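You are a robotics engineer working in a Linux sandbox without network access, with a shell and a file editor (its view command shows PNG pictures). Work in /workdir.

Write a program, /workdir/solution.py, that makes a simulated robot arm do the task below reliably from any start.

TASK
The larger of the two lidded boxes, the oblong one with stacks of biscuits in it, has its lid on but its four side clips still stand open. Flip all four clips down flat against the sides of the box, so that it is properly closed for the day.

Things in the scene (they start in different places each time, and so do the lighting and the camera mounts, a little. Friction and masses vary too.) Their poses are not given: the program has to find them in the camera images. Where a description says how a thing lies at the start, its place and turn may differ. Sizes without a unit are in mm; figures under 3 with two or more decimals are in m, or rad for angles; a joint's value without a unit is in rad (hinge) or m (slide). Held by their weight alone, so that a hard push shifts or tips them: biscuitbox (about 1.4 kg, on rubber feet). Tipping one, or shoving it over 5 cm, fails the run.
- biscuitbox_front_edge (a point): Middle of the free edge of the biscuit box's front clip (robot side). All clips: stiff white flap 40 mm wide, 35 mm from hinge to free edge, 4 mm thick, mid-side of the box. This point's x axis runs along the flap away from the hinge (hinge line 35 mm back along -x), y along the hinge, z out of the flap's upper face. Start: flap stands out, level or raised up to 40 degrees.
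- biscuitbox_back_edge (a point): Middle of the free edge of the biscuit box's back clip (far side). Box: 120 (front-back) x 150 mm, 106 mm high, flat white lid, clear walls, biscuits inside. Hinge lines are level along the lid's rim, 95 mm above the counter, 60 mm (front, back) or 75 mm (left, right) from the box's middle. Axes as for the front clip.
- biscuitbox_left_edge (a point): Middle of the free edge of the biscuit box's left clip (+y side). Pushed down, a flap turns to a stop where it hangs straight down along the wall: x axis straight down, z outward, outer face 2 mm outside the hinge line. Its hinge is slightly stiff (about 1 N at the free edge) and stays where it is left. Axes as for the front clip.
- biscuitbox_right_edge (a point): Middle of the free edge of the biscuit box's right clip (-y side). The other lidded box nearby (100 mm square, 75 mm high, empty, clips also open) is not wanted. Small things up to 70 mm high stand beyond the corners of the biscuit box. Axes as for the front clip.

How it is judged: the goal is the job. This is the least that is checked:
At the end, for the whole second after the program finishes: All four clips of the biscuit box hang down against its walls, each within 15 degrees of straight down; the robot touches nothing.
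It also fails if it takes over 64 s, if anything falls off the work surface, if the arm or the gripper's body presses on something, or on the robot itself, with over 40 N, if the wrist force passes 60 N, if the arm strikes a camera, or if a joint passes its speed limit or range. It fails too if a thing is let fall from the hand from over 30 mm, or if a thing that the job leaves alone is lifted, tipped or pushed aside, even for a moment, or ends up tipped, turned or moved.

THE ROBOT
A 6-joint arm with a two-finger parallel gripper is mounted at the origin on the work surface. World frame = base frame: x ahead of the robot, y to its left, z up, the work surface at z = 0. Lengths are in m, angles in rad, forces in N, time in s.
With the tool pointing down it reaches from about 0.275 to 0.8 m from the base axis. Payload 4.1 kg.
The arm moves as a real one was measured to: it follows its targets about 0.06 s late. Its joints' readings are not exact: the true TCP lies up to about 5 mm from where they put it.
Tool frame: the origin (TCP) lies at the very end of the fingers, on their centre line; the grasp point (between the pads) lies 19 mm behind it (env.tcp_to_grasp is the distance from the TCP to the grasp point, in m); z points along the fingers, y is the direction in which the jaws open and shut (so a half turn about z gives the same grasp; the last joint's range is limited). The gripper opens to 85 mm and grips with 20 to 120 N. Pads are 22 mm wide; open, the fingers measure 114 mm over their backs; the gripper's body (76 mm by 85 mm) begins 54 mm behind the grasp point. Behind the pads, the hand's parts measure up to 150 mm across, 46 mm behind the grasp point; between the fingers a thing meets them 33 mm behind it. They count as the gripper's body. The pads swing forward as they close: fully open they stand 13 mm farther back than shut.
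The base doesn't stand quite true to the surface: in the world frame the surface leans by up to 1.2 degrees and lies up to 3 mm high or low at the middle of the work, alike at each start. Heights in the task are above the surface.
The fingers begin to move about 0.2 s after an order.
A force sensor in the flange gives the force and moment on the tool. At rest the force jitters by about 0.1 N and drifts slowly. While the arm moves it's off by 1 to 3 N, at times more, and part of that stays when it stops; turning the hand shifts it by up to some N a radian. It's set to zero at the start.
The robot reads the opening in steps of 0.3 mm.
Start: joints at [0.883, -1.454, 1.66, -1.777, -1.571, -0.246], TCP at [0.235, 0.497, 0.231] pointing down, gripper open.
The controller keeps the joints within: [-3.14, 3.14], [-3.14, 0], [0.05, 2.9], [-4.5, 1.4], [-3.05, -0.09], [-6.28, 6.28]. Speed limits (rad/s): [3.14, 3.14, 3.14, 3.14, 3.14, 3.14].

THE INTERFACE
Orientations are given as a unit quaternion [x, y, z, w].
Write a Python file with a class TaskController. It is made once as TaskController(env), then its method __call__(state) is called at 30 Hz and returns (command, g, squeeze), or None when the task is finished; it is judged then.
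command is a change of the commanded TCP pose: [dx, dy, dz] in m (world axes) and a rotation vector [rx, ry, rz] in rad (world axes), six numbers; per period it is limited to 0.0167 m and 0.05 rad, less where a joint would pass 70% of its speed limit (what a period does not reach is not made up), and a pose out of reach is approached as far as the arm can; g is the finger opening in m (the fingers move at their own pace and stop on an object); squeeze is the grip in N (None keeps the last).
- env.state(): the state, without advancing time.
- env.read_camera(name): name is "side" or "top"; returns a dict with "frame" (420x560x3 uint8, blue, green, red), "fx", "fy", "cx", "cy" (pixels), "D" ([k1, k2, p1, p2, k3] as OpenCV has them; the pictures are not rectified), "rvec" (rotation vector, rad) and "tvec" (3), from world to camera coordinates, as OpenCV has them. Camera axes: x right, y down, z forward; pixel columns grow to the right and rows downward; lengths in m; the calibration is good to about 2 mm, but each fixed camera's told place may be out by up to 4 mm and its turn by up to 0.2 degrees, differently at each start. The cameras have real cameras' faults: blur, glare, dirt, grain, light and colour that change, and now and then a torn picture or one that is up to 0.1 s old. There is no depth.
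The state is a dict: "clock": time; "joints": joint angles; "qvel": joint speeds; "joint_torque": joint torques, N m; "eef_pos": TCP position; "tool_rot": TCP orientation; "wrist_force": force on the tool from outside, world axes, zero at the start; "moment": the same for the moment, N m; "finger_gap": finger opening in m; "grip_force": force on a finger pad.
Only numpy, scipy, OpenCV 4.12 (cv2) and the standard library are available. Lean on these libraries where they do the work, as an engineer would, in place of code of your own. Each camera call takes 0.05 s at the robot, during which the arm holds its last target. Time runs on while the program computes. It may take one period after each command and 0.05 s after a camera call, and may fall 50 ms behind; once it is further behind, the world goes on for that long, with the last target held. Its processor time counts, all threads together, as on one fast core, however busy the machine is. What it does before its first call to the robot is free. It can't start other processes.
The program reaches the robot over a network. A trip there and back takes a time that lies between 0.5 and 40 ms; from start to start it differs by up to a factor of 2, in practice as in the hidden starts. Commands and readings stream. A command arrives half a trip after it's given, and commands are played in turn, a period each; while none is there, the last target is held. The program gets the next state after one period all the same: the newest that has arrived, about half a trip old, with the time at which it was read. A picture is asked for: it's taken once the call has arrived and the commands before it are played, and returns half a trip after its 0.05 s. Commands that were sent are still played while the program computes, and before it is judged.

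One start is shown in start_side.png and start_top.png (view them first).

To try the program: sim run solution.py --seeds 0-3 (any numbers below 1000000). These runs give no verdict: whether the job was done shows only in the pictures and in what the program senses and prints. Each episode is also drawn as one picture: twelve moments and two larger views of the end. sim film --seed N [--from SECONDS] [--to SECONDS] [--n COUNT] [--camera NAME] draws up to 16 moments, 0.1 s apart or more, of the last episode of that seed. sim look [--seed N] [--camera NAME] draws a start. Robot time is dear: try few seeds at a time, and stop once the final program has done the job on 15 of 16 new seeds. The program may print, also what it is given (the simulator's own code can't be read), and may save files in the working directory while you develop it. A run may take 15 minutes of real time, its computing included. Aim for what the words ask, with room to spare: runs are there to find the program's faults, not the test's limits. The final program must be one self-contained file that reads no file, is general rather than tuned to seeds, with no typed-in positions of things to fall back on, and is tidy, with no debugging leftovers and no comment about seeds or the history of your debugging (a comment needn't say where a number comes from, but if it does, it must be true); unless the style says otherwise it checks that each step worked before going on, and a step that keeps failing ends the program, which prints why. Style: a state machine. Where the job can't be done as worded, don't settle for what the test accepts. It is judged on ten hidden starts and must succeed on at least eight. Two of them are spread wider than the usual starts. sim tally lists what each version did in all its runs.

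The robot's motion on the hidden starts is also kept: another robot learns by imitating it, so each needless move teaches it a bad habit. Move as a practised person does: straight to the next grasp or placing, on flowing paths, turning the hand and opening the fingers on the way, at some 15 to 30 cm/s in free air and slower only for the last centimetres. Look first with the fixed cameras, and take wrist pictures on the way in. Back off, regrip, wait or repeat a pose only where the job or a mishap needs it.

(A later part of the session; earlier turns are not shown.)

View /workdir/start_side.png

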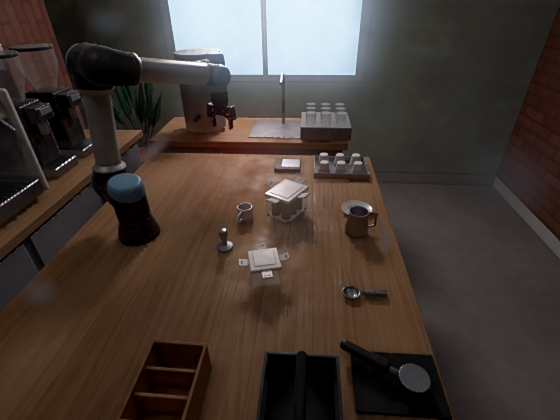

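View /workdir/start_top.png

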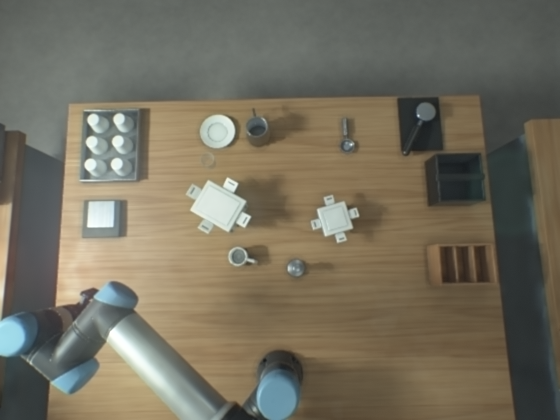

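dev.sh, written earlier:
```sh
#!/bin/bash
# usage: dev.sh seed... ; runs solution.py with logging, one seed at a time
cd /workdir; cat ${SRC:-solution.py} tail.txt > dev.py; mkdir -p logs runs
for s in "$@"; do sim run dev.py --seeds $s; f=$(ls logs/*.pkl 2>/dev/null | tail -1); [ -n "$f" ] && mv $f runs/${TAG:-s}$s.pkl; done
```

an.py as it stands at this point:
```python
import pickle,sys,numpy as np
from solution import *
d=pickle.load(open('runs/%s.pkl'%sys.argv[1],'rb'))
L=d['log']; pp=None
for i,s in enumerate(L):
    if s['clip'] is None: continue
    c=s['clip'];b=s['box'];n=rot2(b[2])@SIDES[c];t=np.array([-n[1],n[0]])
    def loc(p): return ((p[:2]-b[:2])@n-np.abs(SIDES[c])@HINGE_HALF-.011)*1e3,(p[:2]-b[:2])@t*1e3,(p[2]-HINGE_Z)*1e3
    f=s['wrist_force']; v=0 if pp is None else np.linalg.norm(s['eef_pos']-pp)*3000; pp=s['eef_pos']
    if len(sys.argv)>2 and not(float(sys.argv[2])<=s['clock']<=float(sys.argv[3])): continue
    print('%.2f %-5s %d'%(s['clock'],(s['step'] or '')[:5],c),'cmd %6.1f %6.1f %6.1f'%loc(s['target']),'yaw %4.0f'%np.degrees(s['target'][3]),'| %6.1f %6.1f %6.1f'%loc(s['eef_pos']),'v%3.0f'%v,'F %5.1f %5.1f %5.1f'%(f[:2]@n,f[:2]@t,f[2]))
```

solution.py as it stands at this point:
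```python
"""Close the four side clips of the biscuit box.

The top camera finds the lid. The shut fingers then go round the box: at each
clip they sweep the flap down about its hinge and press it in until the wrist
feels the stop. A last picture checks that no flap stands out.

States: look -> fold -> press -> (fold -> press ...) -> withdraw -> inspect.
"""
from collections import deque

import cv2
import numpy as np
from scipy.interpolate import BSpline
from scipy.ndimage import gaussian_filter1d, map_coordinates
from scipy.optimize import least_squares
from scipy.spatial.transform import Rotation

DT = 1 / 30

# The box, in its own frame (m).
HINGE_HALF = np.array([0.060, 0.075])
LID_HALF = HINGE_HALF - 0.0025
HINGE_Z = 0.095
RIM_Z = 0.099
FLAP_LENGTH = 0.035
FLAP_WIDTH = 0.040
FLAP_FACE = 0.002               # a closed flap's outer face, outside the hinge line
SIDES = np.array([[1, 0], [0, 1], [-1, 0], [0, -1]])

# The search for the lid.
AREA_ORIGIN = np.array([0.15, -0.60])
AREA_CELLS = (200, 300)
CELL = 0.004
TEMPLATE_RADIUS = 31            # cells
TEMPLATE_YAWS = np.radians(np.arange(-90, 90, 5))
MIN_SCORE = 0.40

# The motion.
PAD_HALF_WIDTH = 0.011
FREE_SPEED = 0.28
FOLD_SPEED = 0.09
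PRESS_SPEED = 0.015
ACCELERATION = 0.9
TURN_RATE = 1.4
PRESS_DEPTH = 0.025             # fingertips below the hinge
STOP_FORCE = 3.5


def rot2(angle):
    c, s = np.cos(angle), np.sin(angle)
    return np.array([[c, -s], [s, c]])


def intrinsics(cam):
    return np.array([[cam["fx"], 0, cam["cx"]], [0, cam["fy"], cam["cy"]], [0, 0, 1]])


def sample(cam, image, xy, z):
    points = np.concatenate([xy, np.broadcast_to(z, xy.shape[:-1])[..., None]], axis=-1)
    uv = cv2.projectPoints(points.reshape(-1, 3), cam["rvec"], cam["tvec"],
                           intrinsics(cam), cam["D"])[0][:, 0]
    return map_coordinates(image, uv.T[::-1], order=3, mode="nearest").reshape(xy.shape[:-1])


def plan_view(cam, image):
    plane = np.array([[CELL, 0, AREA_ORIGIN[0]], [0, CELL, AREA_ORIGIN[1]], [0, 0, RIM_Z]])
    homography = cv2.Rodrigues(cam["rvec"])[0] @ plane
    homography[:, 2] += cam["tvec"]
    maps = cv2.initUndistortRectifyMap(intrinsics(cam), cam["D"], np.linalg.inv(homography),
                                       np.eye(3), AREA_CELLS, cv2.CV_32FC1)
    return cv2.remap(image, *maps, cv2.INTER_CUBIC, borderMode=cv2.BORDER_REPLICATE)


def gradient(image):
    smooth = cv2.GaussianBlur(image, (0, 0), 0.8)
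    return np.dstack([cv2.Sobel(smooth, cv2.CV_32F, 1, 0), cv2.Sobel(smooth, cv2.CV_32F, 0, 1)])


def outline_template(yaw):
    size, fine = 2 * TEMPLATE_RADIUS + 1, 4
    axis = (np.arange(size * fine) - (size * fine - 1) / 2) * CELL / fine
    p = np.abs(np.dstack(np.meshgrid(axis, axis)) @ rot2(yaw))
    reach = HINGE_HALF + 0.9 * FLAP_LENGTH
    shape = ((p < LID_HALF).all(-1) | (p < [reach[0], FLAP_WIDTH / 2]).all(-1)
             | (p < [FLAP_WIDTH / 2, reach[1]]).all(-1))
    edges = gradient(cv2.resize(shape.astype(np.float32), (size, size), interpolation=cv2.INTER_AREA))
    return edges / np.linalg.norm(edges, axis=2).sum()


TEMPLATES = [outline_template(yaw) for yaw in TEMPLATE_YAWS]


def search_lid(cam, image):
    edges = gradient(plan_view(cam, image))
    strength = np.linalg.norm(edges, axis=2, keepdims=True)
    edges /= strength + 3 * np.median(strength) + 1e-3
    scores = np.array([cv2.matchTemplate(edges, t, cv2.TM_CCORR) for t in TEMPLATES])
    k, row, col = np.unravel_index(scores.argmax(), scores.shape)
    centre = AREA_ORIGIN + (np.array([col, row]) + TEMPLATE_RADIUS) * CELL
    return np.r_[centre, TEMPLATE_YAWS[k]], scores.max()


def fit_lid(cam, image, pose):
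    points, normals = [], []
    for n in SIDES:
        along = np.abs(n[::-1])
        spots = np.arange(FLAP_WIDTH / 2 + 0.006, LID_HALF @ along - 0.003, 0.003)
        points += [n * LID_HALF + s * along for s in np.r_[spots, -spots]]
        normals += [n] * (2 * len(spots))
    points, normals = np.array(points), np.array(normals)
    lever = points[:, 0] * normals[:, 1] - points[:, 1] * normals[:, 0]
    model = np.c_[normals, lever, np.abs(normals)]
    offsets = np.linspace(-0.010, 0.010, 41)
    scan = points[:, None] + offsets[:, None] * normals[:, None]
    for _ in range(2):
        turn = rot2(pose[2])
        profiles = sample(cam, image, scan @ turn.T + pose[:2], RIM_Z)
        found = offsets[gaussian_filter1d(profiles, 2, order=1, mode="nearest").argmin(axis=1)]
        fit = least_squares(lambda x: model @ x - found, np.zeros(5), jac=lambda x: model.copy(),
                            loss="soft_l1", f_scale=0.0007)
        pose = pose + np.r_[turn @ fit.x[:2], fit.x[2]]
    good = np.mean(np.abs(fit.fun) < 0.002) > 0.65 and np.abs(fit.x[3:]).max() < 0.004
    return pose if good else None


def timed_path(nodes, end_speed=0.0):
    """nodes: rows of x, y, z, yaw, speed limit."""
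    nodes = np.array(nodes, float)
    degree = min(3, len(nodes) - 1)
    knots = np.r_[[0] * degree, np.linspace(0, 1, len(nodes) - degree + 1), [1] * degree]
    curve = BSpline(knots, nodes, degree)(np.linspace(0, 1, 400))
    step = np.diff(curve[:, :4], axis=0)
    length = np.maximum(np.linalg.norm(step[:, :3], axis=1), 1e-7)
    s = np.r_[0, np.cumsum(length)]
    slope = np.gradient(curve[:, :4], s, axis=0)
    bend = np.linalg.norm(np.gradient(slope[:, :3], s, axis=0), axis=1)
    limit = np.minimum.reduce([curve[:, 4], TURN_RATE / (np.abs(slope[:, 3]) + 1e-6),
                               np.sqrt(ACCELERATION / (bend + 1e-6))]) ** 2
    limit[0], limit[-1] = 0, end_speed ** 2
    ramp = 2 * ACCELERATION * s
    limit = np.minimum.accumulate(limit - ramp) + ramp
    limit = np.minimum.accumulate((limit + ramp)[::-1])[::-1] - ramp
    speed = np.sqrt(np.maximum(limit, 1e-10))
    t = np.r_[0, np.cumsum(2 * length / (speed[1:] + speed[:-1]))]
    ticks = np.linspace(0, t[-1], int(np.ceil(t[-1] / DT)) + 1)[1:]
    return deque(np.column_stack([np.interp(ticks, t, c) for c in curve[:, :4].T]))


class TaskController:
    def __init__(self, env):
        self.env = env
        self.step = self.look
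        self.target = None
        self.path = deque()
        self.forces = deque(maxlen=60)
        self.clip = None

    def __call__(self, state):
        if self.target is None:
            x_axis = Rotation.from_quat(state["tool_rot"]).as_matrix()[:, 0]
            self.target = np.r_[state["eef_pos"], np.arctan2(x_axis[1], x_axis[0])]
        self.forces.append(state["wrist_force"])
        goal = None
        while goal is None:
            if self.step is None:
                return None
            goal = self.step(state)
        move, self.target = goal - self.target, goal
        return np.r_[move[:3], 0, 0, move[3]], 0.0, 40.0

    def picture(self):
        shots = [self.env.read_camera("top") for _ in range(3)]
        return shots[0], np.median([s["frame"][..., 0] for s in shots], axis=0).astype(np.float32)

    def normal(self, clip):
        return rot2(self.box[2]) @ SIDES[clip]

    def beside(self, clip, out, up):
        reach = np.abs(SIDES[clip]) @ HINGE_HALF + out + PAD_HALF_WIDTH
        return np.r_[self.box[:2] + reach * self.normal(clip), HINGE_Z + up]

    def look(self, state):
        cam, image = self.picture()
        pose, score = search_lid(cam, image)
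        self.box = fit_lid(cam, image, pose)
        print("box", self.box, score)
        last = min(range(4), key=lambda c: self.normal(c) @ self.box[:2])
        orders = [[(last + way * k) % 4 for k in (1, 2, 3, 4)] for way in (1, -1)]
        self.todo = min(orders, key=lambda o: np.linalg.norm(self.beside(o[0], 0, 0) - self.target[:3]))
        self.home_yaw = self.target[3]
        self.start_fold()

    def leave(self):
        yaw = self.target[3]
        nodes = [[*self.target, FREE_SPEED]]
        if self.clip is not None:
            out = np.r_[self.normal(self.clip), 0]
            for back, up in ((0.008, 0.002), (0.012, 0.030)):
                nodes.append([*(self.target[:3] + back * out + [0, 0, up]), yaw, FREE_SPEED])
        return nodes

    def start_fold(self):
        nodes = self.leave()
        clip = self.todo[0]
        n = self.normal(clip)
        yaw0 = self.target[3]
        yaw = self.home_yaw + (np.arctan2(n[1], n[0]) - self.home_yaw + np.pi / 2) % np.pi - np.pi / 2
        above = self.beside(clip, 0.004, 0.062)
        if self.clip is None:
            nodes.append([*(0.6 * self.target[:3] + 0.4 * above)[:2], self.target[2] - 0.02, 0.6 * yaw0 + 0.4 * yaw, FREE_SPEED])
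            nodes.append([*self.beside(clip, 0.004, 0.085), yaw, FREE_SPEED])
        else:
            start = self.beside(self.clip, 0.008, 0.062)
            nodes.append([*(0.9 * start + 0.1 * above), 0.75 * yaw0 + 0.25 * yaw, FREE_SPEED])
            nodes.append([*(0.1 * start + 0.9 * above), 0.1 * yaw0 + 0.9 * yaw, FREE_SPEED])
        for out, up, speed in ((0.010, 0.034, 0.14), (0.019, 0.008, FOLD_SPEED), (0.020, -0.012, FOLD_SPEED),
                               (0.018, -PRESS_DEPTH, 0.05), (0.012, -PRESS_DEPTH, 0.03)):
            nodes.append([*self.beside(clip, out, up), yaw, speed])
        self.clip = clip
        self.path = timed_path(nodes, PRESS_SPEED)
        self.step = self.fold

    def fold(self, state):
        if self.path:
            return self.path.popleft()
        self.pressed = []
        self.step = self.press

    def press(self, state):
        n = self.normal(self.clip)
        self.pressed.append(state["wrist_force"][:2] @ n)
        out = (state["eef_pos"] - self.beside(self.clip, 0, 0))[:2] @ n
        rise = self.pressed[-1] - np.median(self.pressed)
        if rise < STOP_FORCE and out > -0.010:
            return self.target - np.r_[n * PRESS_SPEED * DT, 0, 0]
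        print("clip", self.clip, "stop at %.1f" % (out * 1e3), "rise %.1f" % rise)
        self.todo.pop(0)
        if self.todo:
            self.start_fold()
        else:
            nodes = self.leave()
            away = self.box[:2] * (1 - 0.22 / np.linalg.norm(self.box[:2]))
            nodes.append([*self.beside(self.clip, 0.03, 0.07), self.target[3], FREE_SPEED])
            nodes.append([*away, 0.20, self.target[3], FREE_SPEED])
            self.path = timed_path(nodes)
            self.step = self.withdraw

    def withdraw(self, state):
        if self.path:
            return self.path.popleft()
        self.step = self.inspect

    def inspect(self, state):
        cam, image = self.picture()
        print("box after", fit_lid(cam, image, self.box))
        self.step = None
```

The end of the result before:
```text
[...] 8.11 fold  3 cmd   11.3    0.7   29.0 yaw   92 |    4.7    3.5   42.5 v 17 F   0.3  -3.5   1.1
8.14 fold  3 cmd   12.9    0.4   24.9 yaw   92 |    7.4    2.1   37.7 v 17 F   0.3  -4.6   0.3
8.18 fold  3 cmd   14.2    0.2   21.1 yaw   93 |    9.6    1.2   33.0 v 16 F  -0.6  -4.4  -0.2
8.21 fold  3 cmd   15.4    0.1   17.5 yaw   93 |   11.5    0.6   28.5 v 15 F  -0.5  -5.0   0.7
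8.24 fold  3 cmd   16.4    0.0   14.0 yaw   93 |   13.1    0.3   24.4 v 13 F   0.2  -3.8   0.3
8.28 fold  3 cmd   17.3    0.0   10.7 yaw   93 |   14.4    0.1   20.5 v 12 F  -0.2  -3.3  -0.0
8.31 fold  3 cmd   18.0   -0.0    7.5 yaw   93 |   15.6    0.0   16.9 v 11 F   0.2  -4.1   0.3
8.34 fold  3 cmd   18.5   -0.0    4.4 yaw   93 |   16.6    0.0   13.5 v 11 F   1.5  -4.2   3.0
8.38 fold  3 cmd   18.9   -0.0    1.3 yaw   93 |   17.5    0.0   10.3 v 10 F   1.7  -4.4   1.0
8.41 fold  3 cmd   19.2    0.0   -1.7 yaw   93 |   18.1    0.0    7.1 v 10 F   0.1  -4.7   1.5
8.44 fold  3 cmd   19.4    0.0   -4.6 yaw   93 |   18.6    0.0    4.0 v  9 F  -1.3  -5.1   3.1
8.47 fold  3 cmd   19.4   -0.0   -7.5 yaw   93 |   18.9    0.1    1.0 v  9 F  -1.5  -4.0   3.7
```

```bash
cd /workdir; cat > endv.py <<'E'
import pickle,sys,numpy as np,cv2
from solution import *
def proj(cam,P): return cv2.projectPoints(np.array(P,float).reshape(-1,3),cam['rvec'],cam['tvec'],intrinsics(cam),cam['D'])[0][:,0]
V=[]
for n in sys.argv[1:]:
    d=pickle.load(open('runs/%s.pkl'%n,'rb')); b=d['log'][-1]['box']
    for cam,w,z in((d['cams'][-1][1],50,.1),(d['side'],40,.07)):
        u,v=proj(cam,[*b[:2],z])[0]
        im=cv2.resize(cv2.getRectSubPix(cam['frame'],(2*w,2*w),(u,v)),(400,400),interpolation=cv2.INTER_CUBIC)
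        cv2.putText(im,n,(4,16),0,.6,(0,255,255),2);V.append(im)
while len(V)%4: V.append(V[0]*0)
cv2.imwrite('z.png',np.vstack([np.hstack(V[i:i+4]) for i in range(0,len(V),4)]))
E
python3 endv.py s0; python3 -c "
import pickle
L=pickle.load(open('runs/s0.pkl','rb'))['log']
print([(round(s['clock'],2),round(s['finger_gap']*1e3)) for s in L[:45:3]])"; python3 an.py s0 8.9 9.5;python3 an.py s0 11.3 12.2
```

View /workdir/z.png

```text
[(0.0, 85), (0.38, 85), (0.47, 85), (0.57, 74), (0.68, 60), (0.78, 45), (0.88, 29), (0.97, 14), (1.07, 0), (1.18, 0), (1.27, 0), (1.38, 0), (1.48, 0), (1.57, 0), (1.68, 0)]
8.91 press 3 cmd   11.0   -0.0  -25.0 yaw   93 |   12.9    0.0  -24.9 v  3 F   1.2  -3.5   1.0
8.94 press 3 cmd   10.5   -0.0  -25.0 yaw   93 |   12.1    0.0  -25.0 v  2 F   1.4  -3.7  -0.2
8.97 press 3 cmd   10.0   -0.0  -25.0 yaw   93 |   11.5   -0.0  -25.0 v  2 F   2.4  -3.4  -0.5
9.01 press 3 cmd    9.5   -0.0  -25.0 yaw   93 |   11.0   -0.0  -25.1 v  2 F   1.8  -3.6  -0.9
9.04 press 3 cmd    9.0   -0.0  -25.0 yaw   93 |   10.5   -0.0  -25.1 v  1 F   2.0  -3.8  -1.2
9.07 press 3 cmd    8.5   -0.0  -25.0 yaw   93 |   10.0   -0.0  -25.1 v  1 F   2.3  -3.9  -1.2
9.11 press 3 cmd    8.0   -0.0  -25.0 yaw   93 |    9.6   -0.0  -25.1 v  1 F   2.2  -4.2  -1.6
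9.14 press 3 cmd    7.5   -0.0  -25.0 yaw   93 |    9.1   -0.1  -25.1 v  1 F   1.7  -3.6  -1.4
9.18 fold  2 cmd  -71.0   94.0  -24.9 yaw   93 |  -70.9   94.7  -25.1 v  1 F   3.8   6.8  -1.1
9.21 fold  2 cmd  -71.0   95.4  -24.3 yaw   93 |  -71.0   94.4  -25.1 v  1 F   4.0   5.7  -1.5
9.24 fold  2 cmd  -71.0   97.3  -22.7 yaw   93 |  -71.0   94.3  -25.0 v  0 F   3.3   3.4  -2.8
9.28 fold  2 cmd  -71.0   99.3  -19.9 yaw   93 |  -70.9   94.7  -24.8 v  1 F   3.7  -1.2   0.2
9.31 fold  2 cmd  -70.9  100.8  -15.8 yaw   92 |  -70.8   95.8  -23.9 v  4 F   3.6   0.1  -1.2
9.34 fold  2 cmd  -70.7  101.7  -10.5 yaw   92 |  -70.7   97.6  -22.2 v  7 F   2.4  -0.6  -1.8
9.38 fold  2 cmd  -70.5  102.0   -4.1 yaw   91 |  -70.6   99.4  -19.3 v 10 F   3.3   0.0  -1.8
9.41 fold  2 cmd  -70.1  101.6    3.2 yaw   90 |  -70.5  100.8  -15.1 v 13 F   4.4   0.6  -0.8
9.44 fold  2 cmd  -69.4  100.3   11.5 yaw   88 |  -70.3  101.6   -9.7 v 16 F   3.9  -0.2  -0.4
9.47 fold  2 cmd  -68.5   98.4   19.7 yaw   86 |  -70.1  101.8   -3.2 v 20 F   2.5   1.5  -1.1
11.31 fold  2 cmd   12.0    0.0  -25.0 yaw    3 |   15.2   -0.0  -24.2 v  4 F  -3.2   4.9   0.6
11.34 press 2 cmd   11.5    0.0  -25.0 yaw    3 |   14.0    0.0  -24.7 v  4 F  -3.2   4.1   0.2
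11.38 press 2 cmd   11.0   -0.0  -25.0 yaw    3 |   13.0    0.0  -25.0 v  3 F  -3.1   5.0  -0.3
11.41 press 2 cmd   10.5   -0.0  -25.0 yaw    3 |   12.2    0.0  -25.1 v  2 F  -3.3   4.9  -1.3
11.44 press 2 cmd   10.0   -0.0  -25.0 yaw    3 |   11.6    0.0  -25.1 v  2 F  -2.9   4.7  -1.8
11.47 press 2 cmd    9.5   -0.0  -25.0 yaw    3 |   11.1    0.0  -25.2 v  1 F  -3.1   4.5  -2.2
11.51 press 2 cmd    9.0   -0.0  -25.0 yaw    3 |   10.6    0.0  -25.2 v  2 F  -3.0   4.4  -1.8
11.54 press 2 cmd    8.5   -0.0  -25.0 yaw    3 |   10.1    0.0  -25.2 v  1 F  -3.1   4.5  -1.5
11.57 press 2 cmd    8.0   -0.0  -25.0 yaw    3 |    9.6    0.0  -25.2 v  2 F  -3.1   4.4  -1.2
11.61 press 2 cmd    7.5   -0.0  -25.0 yaw    3 |    9.1    0.0  -25.2 v  2 F  -2.6   4.4  -1.2
11.64 press 2 cmd    7.0   -0.0  -25.0 yaw    3 |    8.6    0.0  -25.1 v  1 F  -2.5   4.6  -0.5
11.68 press 2 cmd    6.5   -0.0  -25.0 yaw    3 |    8.1    0.0  -25.2 v  1 F  -2.8   5.2  -1.2
11.71 press 2 cmd    6.0   -0.0  -25.0 yaw    3 |    7.6    0.0  -25.2 v  1 F  -3.2   4.5  -1.0
11.74 press 2 cmd    5.5   -0.0  -25.0 yaw    3 |    7.1    0.0  -25.2 v  2 F  -3.4   5.1  -1.4
11.78 press 2 cmd    5.0   -0.0  -25.0 yaw    3 |    6.6    0.0  -25.2 v  1 F  -3.5   4.6  -1.1
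11.81 press 2 cmd    4.5   -0.0  -25.0 yaw    3 |    6.1    0.0  -25.2 v  2 F  -3.3   4.6  -1.5
11.84 press 2 cmd    4.0   -0.0  -25.0 yaw    3 |    5.6    0.0  -25.2 v  1 F  -3.0   5.0  -1.7
11.88 withd 2 cmd    4.5   -0.0  -24.9 yaw    3 |    5.4   -0.0  -25.2 v  1 F   3.7   5.5   3.0
11.91 withd 2 cmd    5.8   -0.0  -24.3 yaw    3 |    5.0   -0.0  -25.2 v  1 F   1.8   5.0   3.4
11.94 withd 2 cmd    7.7   -0.0  -22.8 yaw    3 |    4.8   -0.0  -25.2 v  1 F  -1.4   3.8  -0.6
11.97 withd 2 cmd    9.8   -0.0  -20.1 yaw    3 |    5.3   -0.0  -24.9 v  2 F  -6.4   5.3  -1.2
12.01 withd 2 cmd   11.6   -0.0  -16.2 yaw    3 |    6.4    0.0  -24.0 v  4 F  -5.7   5.5  -2.1
12.04 withd 2 cmd   13.2   -0.0  -11.1 yaw    3 |    8.3    0.1  -22.3 v  7 F  -4.8   4.8  -2.0
12.07 withd 2 cmd   14.7   -0.0   -5.0 yaw    3 |   10.3    0.1  -19.5 v 10 F  -5.1   4.1  -2.0
12.11 withd 2 cmd   16.2   -0.0    2.2 yaw    3 |   12.1    0.1  -15.5 v 13 F  -5.1   4.7  -1.3
12.14 withd 2 cmd   17.7   -0.0   10.3 yaw    3 |   13.7    0.1  -10.3 v 16 F  -5.2   5.1  -2.4
12.18 withd 2 cmd   19.4    0.0   18.8 yaw    3 |   15.2    0.1   -4.0 v 19 F  -4.7   4.8  -2.8
```

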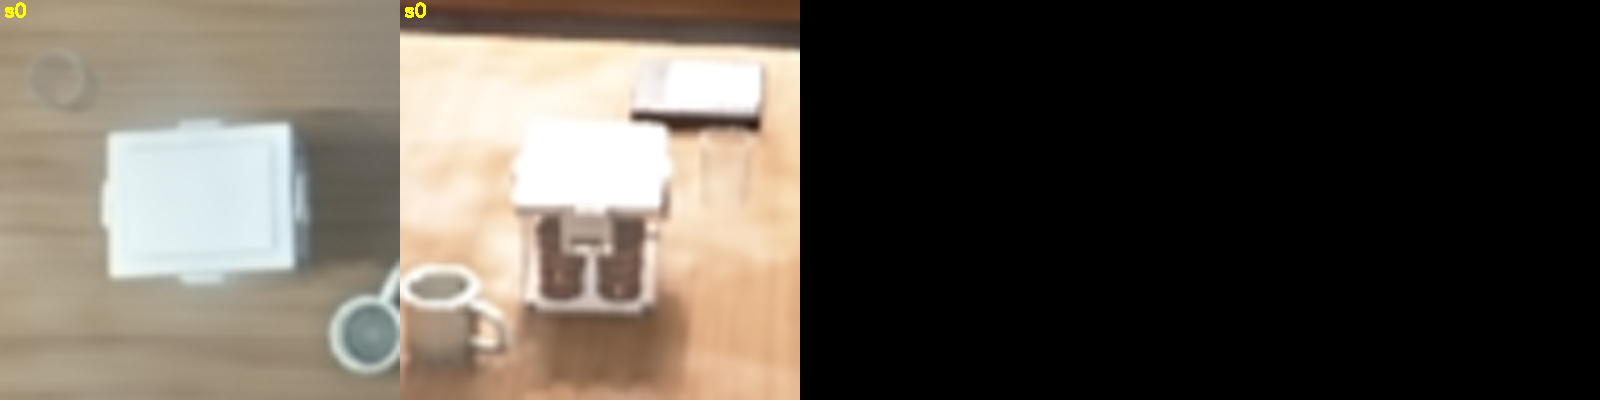

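```bash
cd /workdir; cat > solution.py <<'E'
"""Close the four side clips of the biscuit box.

The top camera finds the lid. With the fingers almost shut, the hand sweeps each
flap down about its hinge and presses it in until the wrist feels the stop.
Opposite clips are done one after the other: the first stop corrects the box's
place, and the second must lie the width of the closed box away from it. A last
picture checks that no flap stands out.

    look -> fold -> press -> withdraw -> inspect -> end
             ^________|                     |
             ^______________________________|  (clips still open or in doubt)
"""
from collections import Counter, deque

import cv2
import numpy as np
from scipy.interpolate import BSpline
from scipy.ndimage import gaussian_filter1d, map_coordinates
from scipy.optimize import least_squares
from scipy.spatial.transform import Rotation

DT = 1 / 30

# The box. Its pose is (x, y, yaw); a clip is known by its outward direction on the box.
HINGE_HALF = np.array([0.060, 0.075])
LID_HALF = HINGE_HALF - 0.0025
HINGE_Z = 0.095
RIM_Z = 0.099
FLAP_LENGTH = 0.035
FLAP_WIDTH = 0.040
FLAP_FACE = 0.002           # a closed flap's outer face, outside the hinge line
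SIDES = {"back": np.array([1, 0]), "left": np.array([0, 1]),
         "front": np.array([-1, 0]), "right": np.array([0, -1])}
OPPOSITE = {"back": "front", "front": "back", "left": "right", "right": "left"}

# Vision. The lid is sought in a plan view of the counter within the arm's reach.
AREA_ORIGIN = np.array([0.15, -0.60])
AREA_CELLS = (200, 300)
CELL = 0.004
TEMPLATE_RADIUS = 31        # cells
TEMPLATE_YAWS = np.radians(np.arange(-90, 90, 5))
MIN_MATCH = 0.25
OPEN_CONTRAST = 0.2         # of a flap against the counter, as a share of the lid's

# Motion. "Out" is from the hinge line to the near face of the fingers, "up" is
# from the hinge line to their tips.
PAD_HALF_WIDTH = 0.011
FINGER_GAP = 0.005
SQUEEZE = 20.0
FREE_SPEED = 0.28
PRESS_SPEED = 0.018
ACCELERATION = 0.9
TURN_RATE = 1.4
TRAVEL_UP = 0.055
PRESS_UP = -0.025
# Out, up and speed limit. The first part leans outward as a raised flap's edge
# does when it turns, so that friction can't wedge the flap under the fingertips.
SWEEP = ((0.004, 0.034, 0.16), (0.015, 0.017, 0.11), (0.021, 0.000, 0.10), (0.021, -0.014, 0.09))
SEEN_MARGIN = 0.012         # doubt about a wall that has only been seen
FELT_MARGIN = 0.004         # doubt about a wall whose opposite has been felt
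PARK_DISTANCE = 0.21        # from the box's middle, so that the top camera sees all clips
PARK_MIN_RADIUS = 0.31
PARK_Z = 0.17

# Checks.
STOP_FORCE = 3.0
BUMP_FORCE = 15.0
WIDTH_TOLERANCE = 0.0035
OVERTRAVEL = 0.016
MAX_LAG = 0.010
MAX_TRIES = 3
LAST_START_TIME = 54.0


def rot2(angle):
    c, s = np.cos(angle), np.sin(angle)
    return np.array([[c, -s], [s, c]])


def intrinsics(cam):
    return np.array([[cam["fx"], 0, cam["cx"]], [0, cam["fy"], cam["cy"]], [0, 0, 1]])


def camera_place(cam):
    return -cv2.Rodrigues(cam["rvec"])[0].T @ cam["tvec"]


def sample(cam, image, pose, points, z):
    """The image's values at points (..., 2) of the box's frame, at height z."""
    xy = points.reshape(-1, 2) @ rot2(pose[2]).T + pose[:2]
    uv = cv2.projectPoints(np.c_[xy, np.full(len(xy), z)], cam["rvec"], cam["tvec"],
                           intrinsics(cam), cam["D"])[0][:, 0]
    return map_coordinates(image, uv.T[::-1], order=3, mode="nearest").reshape(points.shape[:-1])


def plan_view(cam, image):
    """The image as a map of the plane of the lid's rim: columns along x, rows along y."""
    plane = np.array([[CELL, 0, AREA_ORIGIN[0]], [0, CELL, AREA_ORIGIN[1]], [0, 0, RIM_Z]])
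    homography = cv2.Rodrigues(cam["rvec"])[0] @ plane
    homography[:, 2] += cam["tvec"]
    maps = cv2.initUndistortRectifyMap(intrinsics(cam), cam["D"], np.linalg.inv(homography),
                                       np.eye(3), AREA_CELLS, cv2.CV_32FC1)
    return cv2.remap(image, *maps, cv2.INTER_CUBIC, borderMode=cv2.BORDER_REPLICATE)


def gradient(image):
    smooth = cv2.GaussianBlur(image, (0, 0), 0.8)
    return np.dstack([cv2.Sobel(smooth, cv2.CV_32F, 1, 0), cv2.Sobel(smooth, cv2.CV_32F, 0, 1)])


def outline_template(yaw):
    """The edges of the lid with its four flaps out, as they lie in the plan view."""
    size, fine = 2 * TEMPLATE_RADIUS + 1, 4
    axis = (np.arange(size * fine) - (size * fine - 1) / 2) * CELL / fine
    p = np.abs(np.dstack(np.meshgrid(axis, axis)) @ rot2(yaw))
    reach = HINGE_HALF + 0.9 * FLAP_LENGTH
    shape = ((p < LID_HALF).all(-1) | (p < [reach[0], FLAP_WIDTH / 2]).all(-1)
             | (p < [FLAP_WIDTH / 2, reach[1]]).all(-1)).astype(np.float32)
    edges = gradient(cv2.resize(shape, (size, size), interpolation=cv2.INTER_AREA))
    return edges / np.linalg.norm(edges, axis=2).sum()


TEMPLATES = [outline_template(yaw) for yaw in TEMPLATE_YAWS]


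def fit_lid(cam, image, pose):
    """Refine a rough pose on the lid's edges. None if no lid of the right size is there."""
    points, normals = [], []
    for normal in SIDES.values():
        along = np.abs(normal[::-1])
        spots = np.arange(FLAP_WIDTH / 2 + 0.006, LID_HALF @ along - 0.003, 0.003)
        points += [normal * LID_HALF + s * along for s in np.r_[spots, -spots]]
        normals += [normal] * (2 * len(spots))
    points, normals = np.array(points), np.array(normals)
    lever = points[:, 0] * normals[:, 1] - points[:, 1] * normals[:, 0]
    model = np.c_[normals, lever, np.abs(normals)]      # shift, turn, growth of the half sizes
    offsets = np.linspace(-0.010, 0.010, 41)
    scan = points[:, None] + offsets[:, None] * normals[:, None]
    for _ in range(2):
        profiles = sample(cam, image, pose, scan, RIM_Z)
        edges = offsets[gaussian_filter1d(profiles, 2, order=1, mode="nearest").argmin(axis=1)]
        fit = least_squares(lambda x: model @ x - edges, np.zeros(5), loss="soft_l1", f_scale=0.0007)
        pose = pose + np.r_[rot2(pose[2]) @ fit.x[:2], fit.x[2]]
    is_lid = np.mean(np.abs(fit.fun) < 0.002) > 0.6 and np.abs(fit.x[3:]).max() < 0.004
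    return pose if is_lid else None


def find_lid(cam, image):
    """The pose of the biscuit box, or None."""
    edges = gradient(plan_view(cam, image))
    strength = np.linalg.norm(edges, axis=2, keepdims=True)
    edges /= strength + 3 * np.median(strength) + 1e-3
    scores = np.array([cv2.matchTemplate(edges, t, cv2.TM_CCORR) for t in TEMPLATES])
    while scores.max() > MIN_MATCH:
        k, row, col = np.unravel_index(scores.argmax(), scores.shape)
        middle = AREA_ORIGIN + (np.array([col, row]) + TEMPLATE_RADIUS) * CELL
        pose = fit_lid(cam, image, np.r_[middle, TEMPLATE_YAWS[k]])
        if pose is not None:
            return pose
        scores[:, max(row - 10, 0):row + 11, max(col - 10, 0):col + 11] = 0
    return None


def flap_contrast(cam, image, pose, clip):
    """How bright it is just beyond where a closed flap shows: 0 like the counter, 1 like the lid."""
    normal = SIDES[clip]
    hinge = normal * HINGE_HALF
    faces_camera = ((camera_place(cam)[:2] - pose[:2]) @ rot2(pose[2]) - hinge) @ normal > 0
    z = HINGE_Z - FLAP_LENGTH if faces_camera else HINGE_Z
    out = np.linspace(0.011, 0.017, 4)[:, None, None] * normal
    along = np.array([-32, -29, -26, -16, -13, -10, 10, 13, 16, 26, 29, 32])[:, None] * 1e-3 * normal[::-1]
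    strips = sample(cam, image, pose, hinge + out + along, z).reshape(4, 4, 3).mean(axis=(0, 2))
    lid = sample(cam, image, pose, 0.5 * hinge + along, RIM_Z).mean()
    return min(strips[1] - strips[0], strips[2] - strips[3]) / max(lid - strips[[0, 3]].mean(), 20.0)


def timed_path(nodes, end_speed=0.0):
    """Targets (x, y, z, yaw), one per period, on a smooth curve that starts from rest.

    The nodes (x, y, z, yaw, speed limit) are the control points of a B-spline.
    """
    knots = np.r_[0, 0, 0, np.linspace(0, 1, len(nodes) - 2), 1, 1, 1]
    curve = BSpline(knots, np.array(nodes), 3)(np.linspace(0, 1, 400))
    length = np.maximum(np.linalg.norm(np.diff(curve[:, :3], axis=0), axis=1), 1e-7)
    s = np.r_[0, np.cumsum(length)]
    slope = np.gradient(curve[:, :4], s, axis=0)
    bend = np.linalg.norm(np.gradient(slope[:, :3], s, axis=0), axis=1)
    squared = np.minimum.reduce([curve[:, 4], TURN_RATE / (np.abs(slope[:, 3]) + 1e-6),
                                 np.sqrt(ACCELERATION / (bend + 1e-6))]) ** 2
    squared[0], squared[-1] = 0, end_speed ** 2
    ramp = 2 * ACCELERATION * s
    squared = np.minimum.accumulate(squared - ramp) + ramp
    squared = np.minimum.accumulate((squared + ramp)[::-1])[::-1] - ramp
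    speed = np.sqrt(np.maximum(squared, 1e-10))
    t = np.r_[0, np.cumsum(2 * length / (speed[1:] + speed[:-1]))]
    ticks = np.linspace(0, t[-1], int(np.ceil(t[-1] / DT)) + 1)[1:]
    return deque(np.column_stack([np.interp(ticks, t, column) for column in curve[:, :4].T]))


def hand_pose(state):
    x_axis = Rotation.from_quat(state["tool_rot"]).as_matrix()[:, 0]
    return np.r_[state["eef_pos"], np.arctan2(x_axis[1], x_axis[0])]


class TaskController:
    """Each state returns the hand's next target, or None after it has handed over."""

    def __init__(self, env):
        self.env = env
        self.step = self.look
        self.target = None              # commanded x, y, z, yaw; the tool always points down
        self.start_yaw = None
        self.path = deque()
        self.forces = deque(maxlen=12)
        self.box = None                 # as the camera sees it
        self.felt_shift = np.zeros(2)   # from there to where the fingers find it
        self.order = []
        self.clip = None                # the clip being worked on
        self.closed = set()
        self.tries = Counter()

    def __call__(self, state):
        if self.target is None:
            self.target = hand_pose(state)
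            self.start_yaw = self.target[3]
        self.forces.append(state["wrist_force"])
        while self.step is not None:
            goal = self.step(state)
            if goal is not None:
                move, self.target = goal - self.target, goal
                return np.r_[move[:3], 0, 0, move[3]], FINGER_GAP, SQUEEZE
        return None

    # States

    def look(self, state):
        """Find the box and order its clips: the hand's side first, the robot's side last."""
        self.box = find_lid(*self.picture())
        if self.box is None:
            self.count_try("look", "the biscuit box was not found")
            return
        last = min(SIDES, key=lambda clip: self.normal(clip) @ self.box[:2])
        first = max((clip for clip in SIDES if clip not in (last, OPPOSITE[last])),
                    key=lambda clip: self.normal(clip) @ (self.target[:2] - self.box[:2]))
        self.order = [first, OPPOSITE[first], OPPOSITE[last], last]
        self.go_on(state)

    def fold(self, state):
        """Travel to the clip and sweep its flap most of the way down."""
        low = self.target[2] < HINGE_Z + SWEEP[0][1]
        if np.linalg.norm(self.force_step()) > BUMP_FORCE:
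            self.back_out("the hand met something on the way")
        elif low and state["finger_gap"] > FLAP_WIDTH / 2:
            self.back_out("the fingers are not shut")
        elif self.path:
            return self.path.popleft()
        elif np.linalg.norm(state["eef_pos"] - self.target[:3]) > MAX_LAG:
            self.back_out("the arm did not get there")
        else:
            self.step = self.press

    def press(self, state):
        """Push the flap toward the wall until it meets its stop."""
        normal = self.normal(self.clip)
        off = (state["eef_pos"] - self.beside(self.clip, FLAP_FACE, 0))[:2] @ normal
        if self.force_step()[:2] @ normal > STOP_FORCE:
            other = OPPOSITE[self.clip]
            if other in self.closed and abs(off) > WIDTH_TOLERANCE:
                print(f"{self.clip} and {other} clips: their stops miss the box's width by {off * 1e3:.1f} mm")
                self.closed.remove(other)
            self.closed.add(self.clip)
            self.felt_shift += off * normal
            self.go_on(state)
        elif off < -OVERTRAVEL:
            self.back_out("no stop was felt")
        else:
            return self.target - np.r_[PRESS_SPEED * DT * normal, 0, 0]

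    def withdraw(self, state):
        """Lift clear and draw back toward the base, out of the top camera's way."""
        if self.path:
            return self.path.popleft()
        if np.abs(state["qvel"]).max() > 0.05:
            return self.target
        lag = hand_pose(state) - self.target
        lag[3] = (lag[3] + np.pi) % (2 * np.pi) - np.pi
        self.target = self.target + lag
        self.clip = None
        self.step = self.inspect

    def inspect(self, state):
        """End if every clip was felt to close and none is seen to stand out."""
        cam, image = self.picture()
        box = fit_lid(cam, image, self.box)
        if box is None:
            box = find_lid(cam, image)
        if box is None:
            self.count_try("inspect", "the box can't be seen to check its clips")
            return
        self.box = box
        for clip in sorted(self.closed):
            if flap_contrast(cam, image, box, clip) > OPEN_CONTRAST:
                print(f"{clip} clip: it still stands out")
                self.closed.remove(clip)
        if len(self.closed) == len(SIDES):
            self.end("Done: all four clips are closed.")
        else:
            self.go_on(state)

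    # Transitions

    def go_on(self, state):
        """Start on the next open clip, or withdraw if there is none or no try is left for it."""
        clip = next((clip for clip in self.order if clip not in self.closed), None)
        if clip and self.tries[clip] < MAX_TRIES and state["clock"] < LAST_START_TIME:
            self.tries[clip] += 1
            self.path = timed_path(self.way_to(clip), PRESS_SPEED)
            self.clip = clip
            self.step = self.fold
        elif self.clip:
            self.start_withdrawal()
        else:
            self.end(f"Giving up: the {clip} clip is not closed after {self.tries[clip]} tries.")

    def back_out(self, reason):
        print(f"{self.clip} clip: {reason}")
        self.start_withdrawal()

    def start_withdrawal(self):
        radius = np.linalg.norm(self.box[:2])
        park = self.box[:2] / radius * max(radius - PARK_DISTANCE, PARK_MIN_RADIUS)
        self.path = timed_path(self.way_up() + [[*park, PARK_Z, self.target[3], FREE_SPEED]])
        self.step = self.withdraw

    def count_try(self, name, reason):
        self.tries[name] += 1
        if self.tries[name] >= MAX_TRIES:
            self.end(f"Giving up: {reason}.")

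    def end(self, message):
        print(message)
        self.step = None

    # Sensing

    def picture(self):
        """The top camera's blue channel, where white stands out best from wood.

        The median of three frames is rid of a torn one.
        """
        shots = [self.env.read_camera("top") for _ in range(3)]
        return shots[0], np.median([s["frame"][..., 0] for s in shots], axis=0).astype(np.float32)

    def force_step(self):
        """The wrist force less its recent level, which holds the sensor's offset and the hinge's drag."""
        return self.forces[-1] - np.median(self.forces, axis=0)

    # Geometry

    def normal(self, clip):
        return rot2(self.box[2]) @ SIDES[clip]

    def beside(self, clip, out, up):
        """The TCP's place with the fingers at out and up from the middle of a clip's hinge."""
        reach = np.abs(SIDES[clip]) @ HINGE_HALF + out + PAD_HALF_WIDTH
        return np.r_[self.box[:2] + self.felt_shift + reach * self.normal(clip), HINGE_Z + up]

    def way_up(self):
        """Path nodes off the present clip and up to travelling height."""
        normal = np.r_[self.normal(self.clip), 0]
        rise = max(HINGE_Z + TRAVEL_UP - self.target[2], 0.02)
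        return [[*(self.target[:3] + out * normal + [0, 0, share * rise]), self.target[3], FREE_SPEED]
                for out, share in ((0, 0), (0.007, 0.03), (0.012, 0.4), (0.008, 1))]

    def way_to(self, clip):
        """Path nodes from here to a clip and round its hinge, the fingers' flat side to the wall."""
        normal = self.normal(clip)
        facing = np.arctan2(normal[1], normal[0])
        yaw = self.start_yaw + (facing - self.start_yaw + np.pi / 2) % np.pi - np.pi / 2
        turn = yaw - self.target[3]
        if self.clip:
            nodes = self.way_up()
            nodes[2][3] += 0.03 * turn
            nodes[3][3] += 0.3 * turn
            nodes.append([*self.beside(clip, -0.010, TRAVEL_UP), yaw - 0.1 * turn, FREE_SPEED])
        else:
            here, above = self.target[:3], self.beside(clip, 0.0, TRAVEL_UP + 0.01)
            nodes = [[*(here + share * (above - here)), self.target[3] + turned * turn, FREE_SPEED]
                     for share, turned in ((0, 0), (0.4, 0.4), (1, 1))]
        margin = FELT_MARGIN if OPPOSITE[clip] in self.closed else SEEN_MARGIN
        finish = ((FLAP_FACE + margin + 0.005, PRESS_UP, 0.06), (FLAP_FACE + margin, PRESS_UP, 0.03))
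        return nodes + [[*self.beside(clip, out, up), yaw, speed] for out, up, speed in SWEEP + finish]
E
python3 - <<'E'
import re
s=open('/workdir/tail.txt').read()
s=s.replace("target=s.target.copy(),","target=s.target.copy(), shift=s.felt_shift.copy(), fstep=s.force_step(),")
open('/workdir/tail.txt','w').write(s)
E
cat > off.py <<'E'
import pickle,glob,time,numpy as np
from solution import *
for f in sorted(glob.glob('data/g*')):
    d=pickle.load(open(f,'rb')); cam=d['top'][0]
    img=np.median([c['frame'][...,0] for c in d['top']],0).astype(np.float32)
    t=time.time();p=find_lid(cam,img)
    print(f,np.round(p,4),'%.2f'%(time.time()-t),[round(float(flap_contrast(cam,img,p,c)),2) for c in SIDES])
c=TaskController(None); c.box=np.array([.53,.1,0.]); c.target=np.array([.235,.497,.231,1.13]); c.start_yaw=1.13
im=np.full((500,1500,3),255,np.uint8)
for k,cl in enumerate(['left','right','back','front']):
    P=np.array(timed_path(c.way_to(cl),PRESS_SPEED)); D=np.diff(np.vstack([c.target,P]),axis=0)
    print(cl,len(P)*DT,np.abs(D[:,3]).max(),np.linalg.norm(D[:,:3],axis=1).max()*30, np.round(np.linalg.norm(D[:,:3],axis=1)*3000).astype(int)[::2])
    n=c.normal(cl); r=(P[:,:2]-c.beside(cl,0,0)[:2])@n; h=P[:,2]-HINGE_Z
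    print('   r at h=30,22,15,8,0,-10,-20:',[round(1e3*float(np.interp(-x/1e3,-h[h.argmax():],r[h.argmax():])),1) for x in (30,22,15,8,0,-10,-20)],'top',h.max())
    c.clip=cl;c.closed.add(cl);c.target=np.r_[c.beside(cl,.001,PRESS_UP),P[-1,3]]
E
python3 off.py
```

```text
data/g00.pkl [ 0.544  -0.1243  0.1803] 0.14 [0.77, 0.79, 0.9, 0.81]
data/g01.pkl [0.4587 0.2545 0.0471] 0.13 [0.88, 0.76, 0.53, 0.87]
data/g02.pkl [ 0.5079  0.1774 -0.5201] 0.13 [0.93, 0.68, 0.91, 0.94]
data/g03.pkl [ 0.508  -0.2003 -0.242 ] 0.13 [0.94, 0.51, 0.78, 1.08]
data/g04.pkl [ 0.5498  0.1245 -0.6701] 0.13 [0.88, 0.91, 0.47, 0.87]
data/g05.pkl [ 0.5291 -0.1907 -0.3808] 0.13 [0.86, 0.2, 0.69, 0.91]
data/g06.pkl [0.5257 0.1857 0.2325] 0.13 [0.97, 0.73, 0.71, 0.67]
data/g07.pkl [ 0.5384 -0.0708 -0.1669] 0.14 [0.97, 0.4, 0.57, 1.03]
data/g08.pkl [0.5325 0.1636 0.1048] 0.13 [0.77, 0.6, 0.45, 0.85]
data/g09.pkl [ 0.5945 -0.132   0.0822] 0.14 [0.83, -0.05, 0.8, 0.8]
data/g10.pkl [ 0.5683  0.1469 -0.2437] 0.14 [0.9, 0.54, 0.67, 0.59]
data/g11.pkl [ 0.5197  0.2291 -0.6479] 0.13 [0.8, 0.61, 0.8, 0.86]
left 2.6333333333333333 0.009419964105870093 0.2785669494358822 [ 6  6 14 19 25 28 28 28 28 28 28 28 28 28 28 28 27 27 27 27 27 26 26 25
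 25 22 16 10 11 15 13 11 11 10 10  9  8  7  5  3]
   r at h=30,22,15,8,0,-10,-20: [7.6, 11.5, 15.1, 17.9, 20.1, 20.8, 19.5] top 0.13567866177399415
right 2.033333333333333 4.440892098500626e-16 0.2755610775680721 [ 1  7 13 19 23 18 15 17 23 28 28 27 27 27 26 26 23 17 14 15 13 11 10 10
 10  9  8  7  6  5  3]
   r at h=30,22,15,8,0,-10,-20: [6.5, 11.4, 15.1, 17.9, 20.1, 20.0, 14.7] top 0.05372447483726178
back 2.0666666666666664 0.046630401308225045 0.23339446917244966 [ 2  7 13 19 23 17 14 12 12 13 14 15 15 15 16 16 16 15 15 13 17 14 12 11
 10 10  9  9  7  6  4]
   r at h=30,22,15,8,0,-10,-20: [6.5, 11.4, 15.1, 17.9, 20.1, 20.8, 19.5] top 0.05373069113752993
front 1.9 0.0 0.2789822801141158 [ 2  7 13 19 24 19 15 17 23 28 28 28 27 27 24 18 15 16 13 12 11 10 10  9
  8  7  6  5  3]
   r at h=30,22,15,8,0,-10,-20: [6.5, 11.5, 15.1, 18.0, 20.1, 20.0, 14.7] top 0.05372403360687378
```

```bash
cd /workdir; python3 - <<'E'
s=open('solution.py').read()
s=s.replace("self.beside(clip, 0.0, TRAVEL_UP + 0.01)","self.beside(clip, -0.004, TRAVEL_UP + 0.035)")
open('solution.py','w').write(s)
E
python3 off.py | tail -9 | head -4
cat > st.py <<'E'
import pickle,sys,numpy as np
from solution import *
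for nme in sys.argv[1:]:
    d=pickle.load(open('runs/%s.pkl'%nme,'rb'));L=d['log'];b=L[0]['box']
    out=[];noise=[];bump=0
    for i in range(1,len(L)):
        p,s=L[i-1],L[i]
        if p['clip'] is None: continue
        n=rot2(b[2])@SIDES[p['clip']]
        if s['step']=='press' and s['clip']==p['clip']: noise.append(s['fstep'][:2]@n)
        if s['step']=='fold' and p['step']=='fold' and i>8 and L[i-8]['clip']==s['clip']: bump=max(bump,np.linalg.norm(s['fstep']))
        if p['step']=='press' and s['step']!='press':
            base=s['wrist_force'][:2]@n-s['fstep'][:2]@n
            k=i-1
            while L[k]['step']=='press':k-=1
            out.append('%s %+.1f (%.1fN pk %.1f, %d)'%(p['clip'][0],(s['shift']-p['shift'])@n*1e3,s['fstep'][:2]@n,max(x['wrist_force'][:2]@n for x in L[i:i+4])-base,i-k))
    e=L[-1]
    cam=d['cams'][-1][1]; img=np.median([c[1]['frame'][...,0] for c in d['cams'][-3:]],0).astype(np.float32)
    print(nme,np.round(b[:2],3),'%.0f'%np.degrees(b[2]),'shift',np.round(e['shift']*1e3,1),'moved',np.round((e['box']-b)*[1e3,1e3,57.3],1),'noise',np.round(sorted(noise)[-3:],1),'bump %.1f'%bump)
    print('    ',' | '.join(out))
E
./dev.sh 1 4 5 9; python3 st.py s1 s4 s5 s9; python3 endv.py s1 s4 s5 s9
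```

View /workdir/z.png

```text
right 2.033333333333333 4.440892098500626e-16 0.2755610775680721 [ 1  7 13 19 23 18 15 17 23 28 28 27 27 27 26 26 23 17 14 15 13 11 10 10
 10  9  8  7  6  5  3]
   r at h=30,22,15,8,0,-10,-20: [6.5, 11.4, 15.1, 17.9, 20.1, 20.0, 14.7] top 0.05372447483726178
back 2.0666666666666664 0.046630401308225045 0.23339446917244966 [ 2  7 13 19 23 17 14 12 12 13 14 15 15 15 16 16 16 15 15 13 17 14 12 11
seed 1: ran (20.29 s, 0.11 s of it while the program computed)
  peaks (forces smoothed over 0.04 s; joint_speed as a share of its limit): {'wrist_N': 27.11, 'joint_speed': 0.29}
  printed:
    right clip: the hand met something on the way
    left clip: it still stands out
    right clip: the hand met something on the way
    left clip: it still stands out
    right clip: the hand met something on the way
    left clip: it still stands out
    Giving up: the left clip is not closed after 3 tries.
seed 1 drawn, picture: /workdir/pics/film_14_1.png
1 run
seed 4: ran (14.16 s, 0.11 s of it while the program computed)
  peaks (forces smoothed over 0.04 s; joint_speed as a share of its limit): {'wrist_N': 7.57, 'joint_speed': 0.52}
  printed:
    Done: all four clips are closed.
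seed 4 drawn, picture: /workdir/pics/film_15_4.png
1 run
seed 5: ran (14.93 s, 0.1 s of it while the program computed)
  peaks (forces smoothed over 0.04 s; joint_speed as a share of its limit): {'wrist_N': 7.7, 'joint_speed': 0.52}
  printed:
    Done: all four clips are closed.
seed 5 drawn, picture: /workdir/pics/film_16_5.png
1 run
seed 9: ran (15.24 s, 0.1 s of it while the program computed)
  peaks (forces smoothed over 0.04 s; joint_speed as a share of its limit): {'wrist_N': 6.07, 'joint_speed': 0.52}
  printed:
    Done: all four clips are closed.
seed 9 drawn, picture: /workdir/pics/film_17_9.png
1 run
s1 [ 0.544 -0.124] 10 shift [-2.1 11.5] moved [-0.1  0.2  0.1] noise [1.5 2.4 2.4] bump 5.5
     l +13.4 (4.5N pk 4.5, 2) | l -0.9 (3.1N pk 4.6, 25) | l -0.8 (3.7N pk 3.7, 25)
s4 [0.55  0.125] -38 shift [ 3.  -4.4] moved [-0.1 -0.6  0.2] noise [1.4 1.5 2. ] bump 3.3
     f -5.0 (6.2N pk 7.3, 32) | b +0.1 (5.2N pk 6.7, 10) | l -0.9 (4.0N pk 4.0, 25) | r +0.7 (4.4N pk 6.9, 9)
s5 [ 0.529 -0.191] -22 shift [-0.1 -5. ] moved [ 0.7 -0.  -0. ] noise [1.7 1.7 1.8] bump 3.0
     l -4.6 (4.9N pk 4.9, 31) | r +0.1 (5.3N pk 5.3, 10) | b +1.3 (4.6N pk 6.1, 21) | f -0.5 (6.0N pk 7.0, 11)
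s9 [ 0.594 -0.132] 5 shift [-6.  -6.8] moved [ 0.3  0.2 -0. ] noise [1.8 2.  2.6] bump 6.5
     l -6.2 (5.6N pk 5.6, 34) | r +0.1 (3.8N pk 3.8, 10) | b -6.6 (4.1N pk 4.6, 34) | f -0.0 (4.2N pk 6.0, 10)
```

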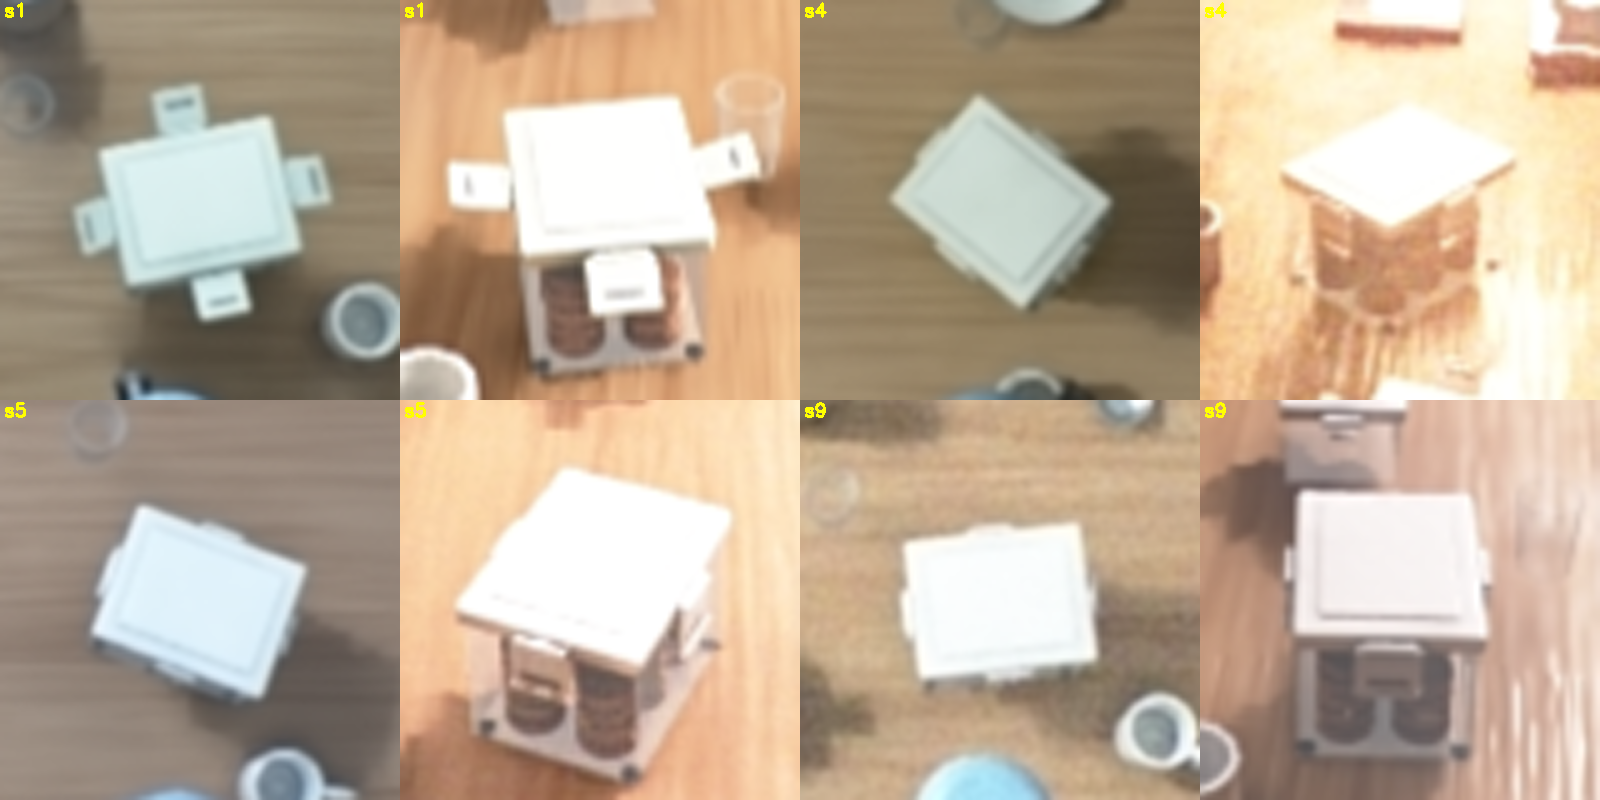

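```bash
cd /workdir; sed -i 's/b=s\[.box.\];n=/b=s["box"];n=/' an.py; python3 an.py s1 2.1 5.3;echo; python3 an.py s1 8.0 10.3
```

```text
Traceback (most recent call last):
  File "/workdir/an.py", line 11, in <module>
    print('%.2f %-5s %d'%(s['clock'],(s['step'] or '')[:5],c),'cmd %6.1f %6.1f %6.1f'%loc(s['target']),'yaw %4.0f'%np.degrees(s['target'][3]),'| %6.1f %6.1f %6.1f'%loc(s['eef_pos']),'v%3.0f'%v,'F %5.1f %5.1f %5.1f'%(f[:2]@n,f[:2]@t,f[2]))
          ~~~~~~~~~~~~~~^~~~~~~~~~~~~~~~~~~~~~~~~~~~~~~~~~~~~
TypeError: %d format: a real number is required, not str
Traceback (most recent call last):
  File "/workdir/an.py", line 11, in <module>
    print('%.2f %-5s %d'%(s['clock'],(s['step'] or '')[:5],c),'cmd %6.1f %6.1f %6.1f'%loc(s['target']),'yaw %4.0f'%np.degrees(s['target'][3]),'| %6.1f %6.1f %6.1f'%loc(s['eef_pos']),'v%3.0f'%v,'F %5.1f %5.1f %5.1f'%(f[:2]@n,f[:2]@t,f[2]))
          ~~~~~~~~~~~~~~^~~~~~~~~~~~~~~~~~~~~~~~~~~~~~~~~~~~~
TypeError: %d format: a real number is required, not str
```

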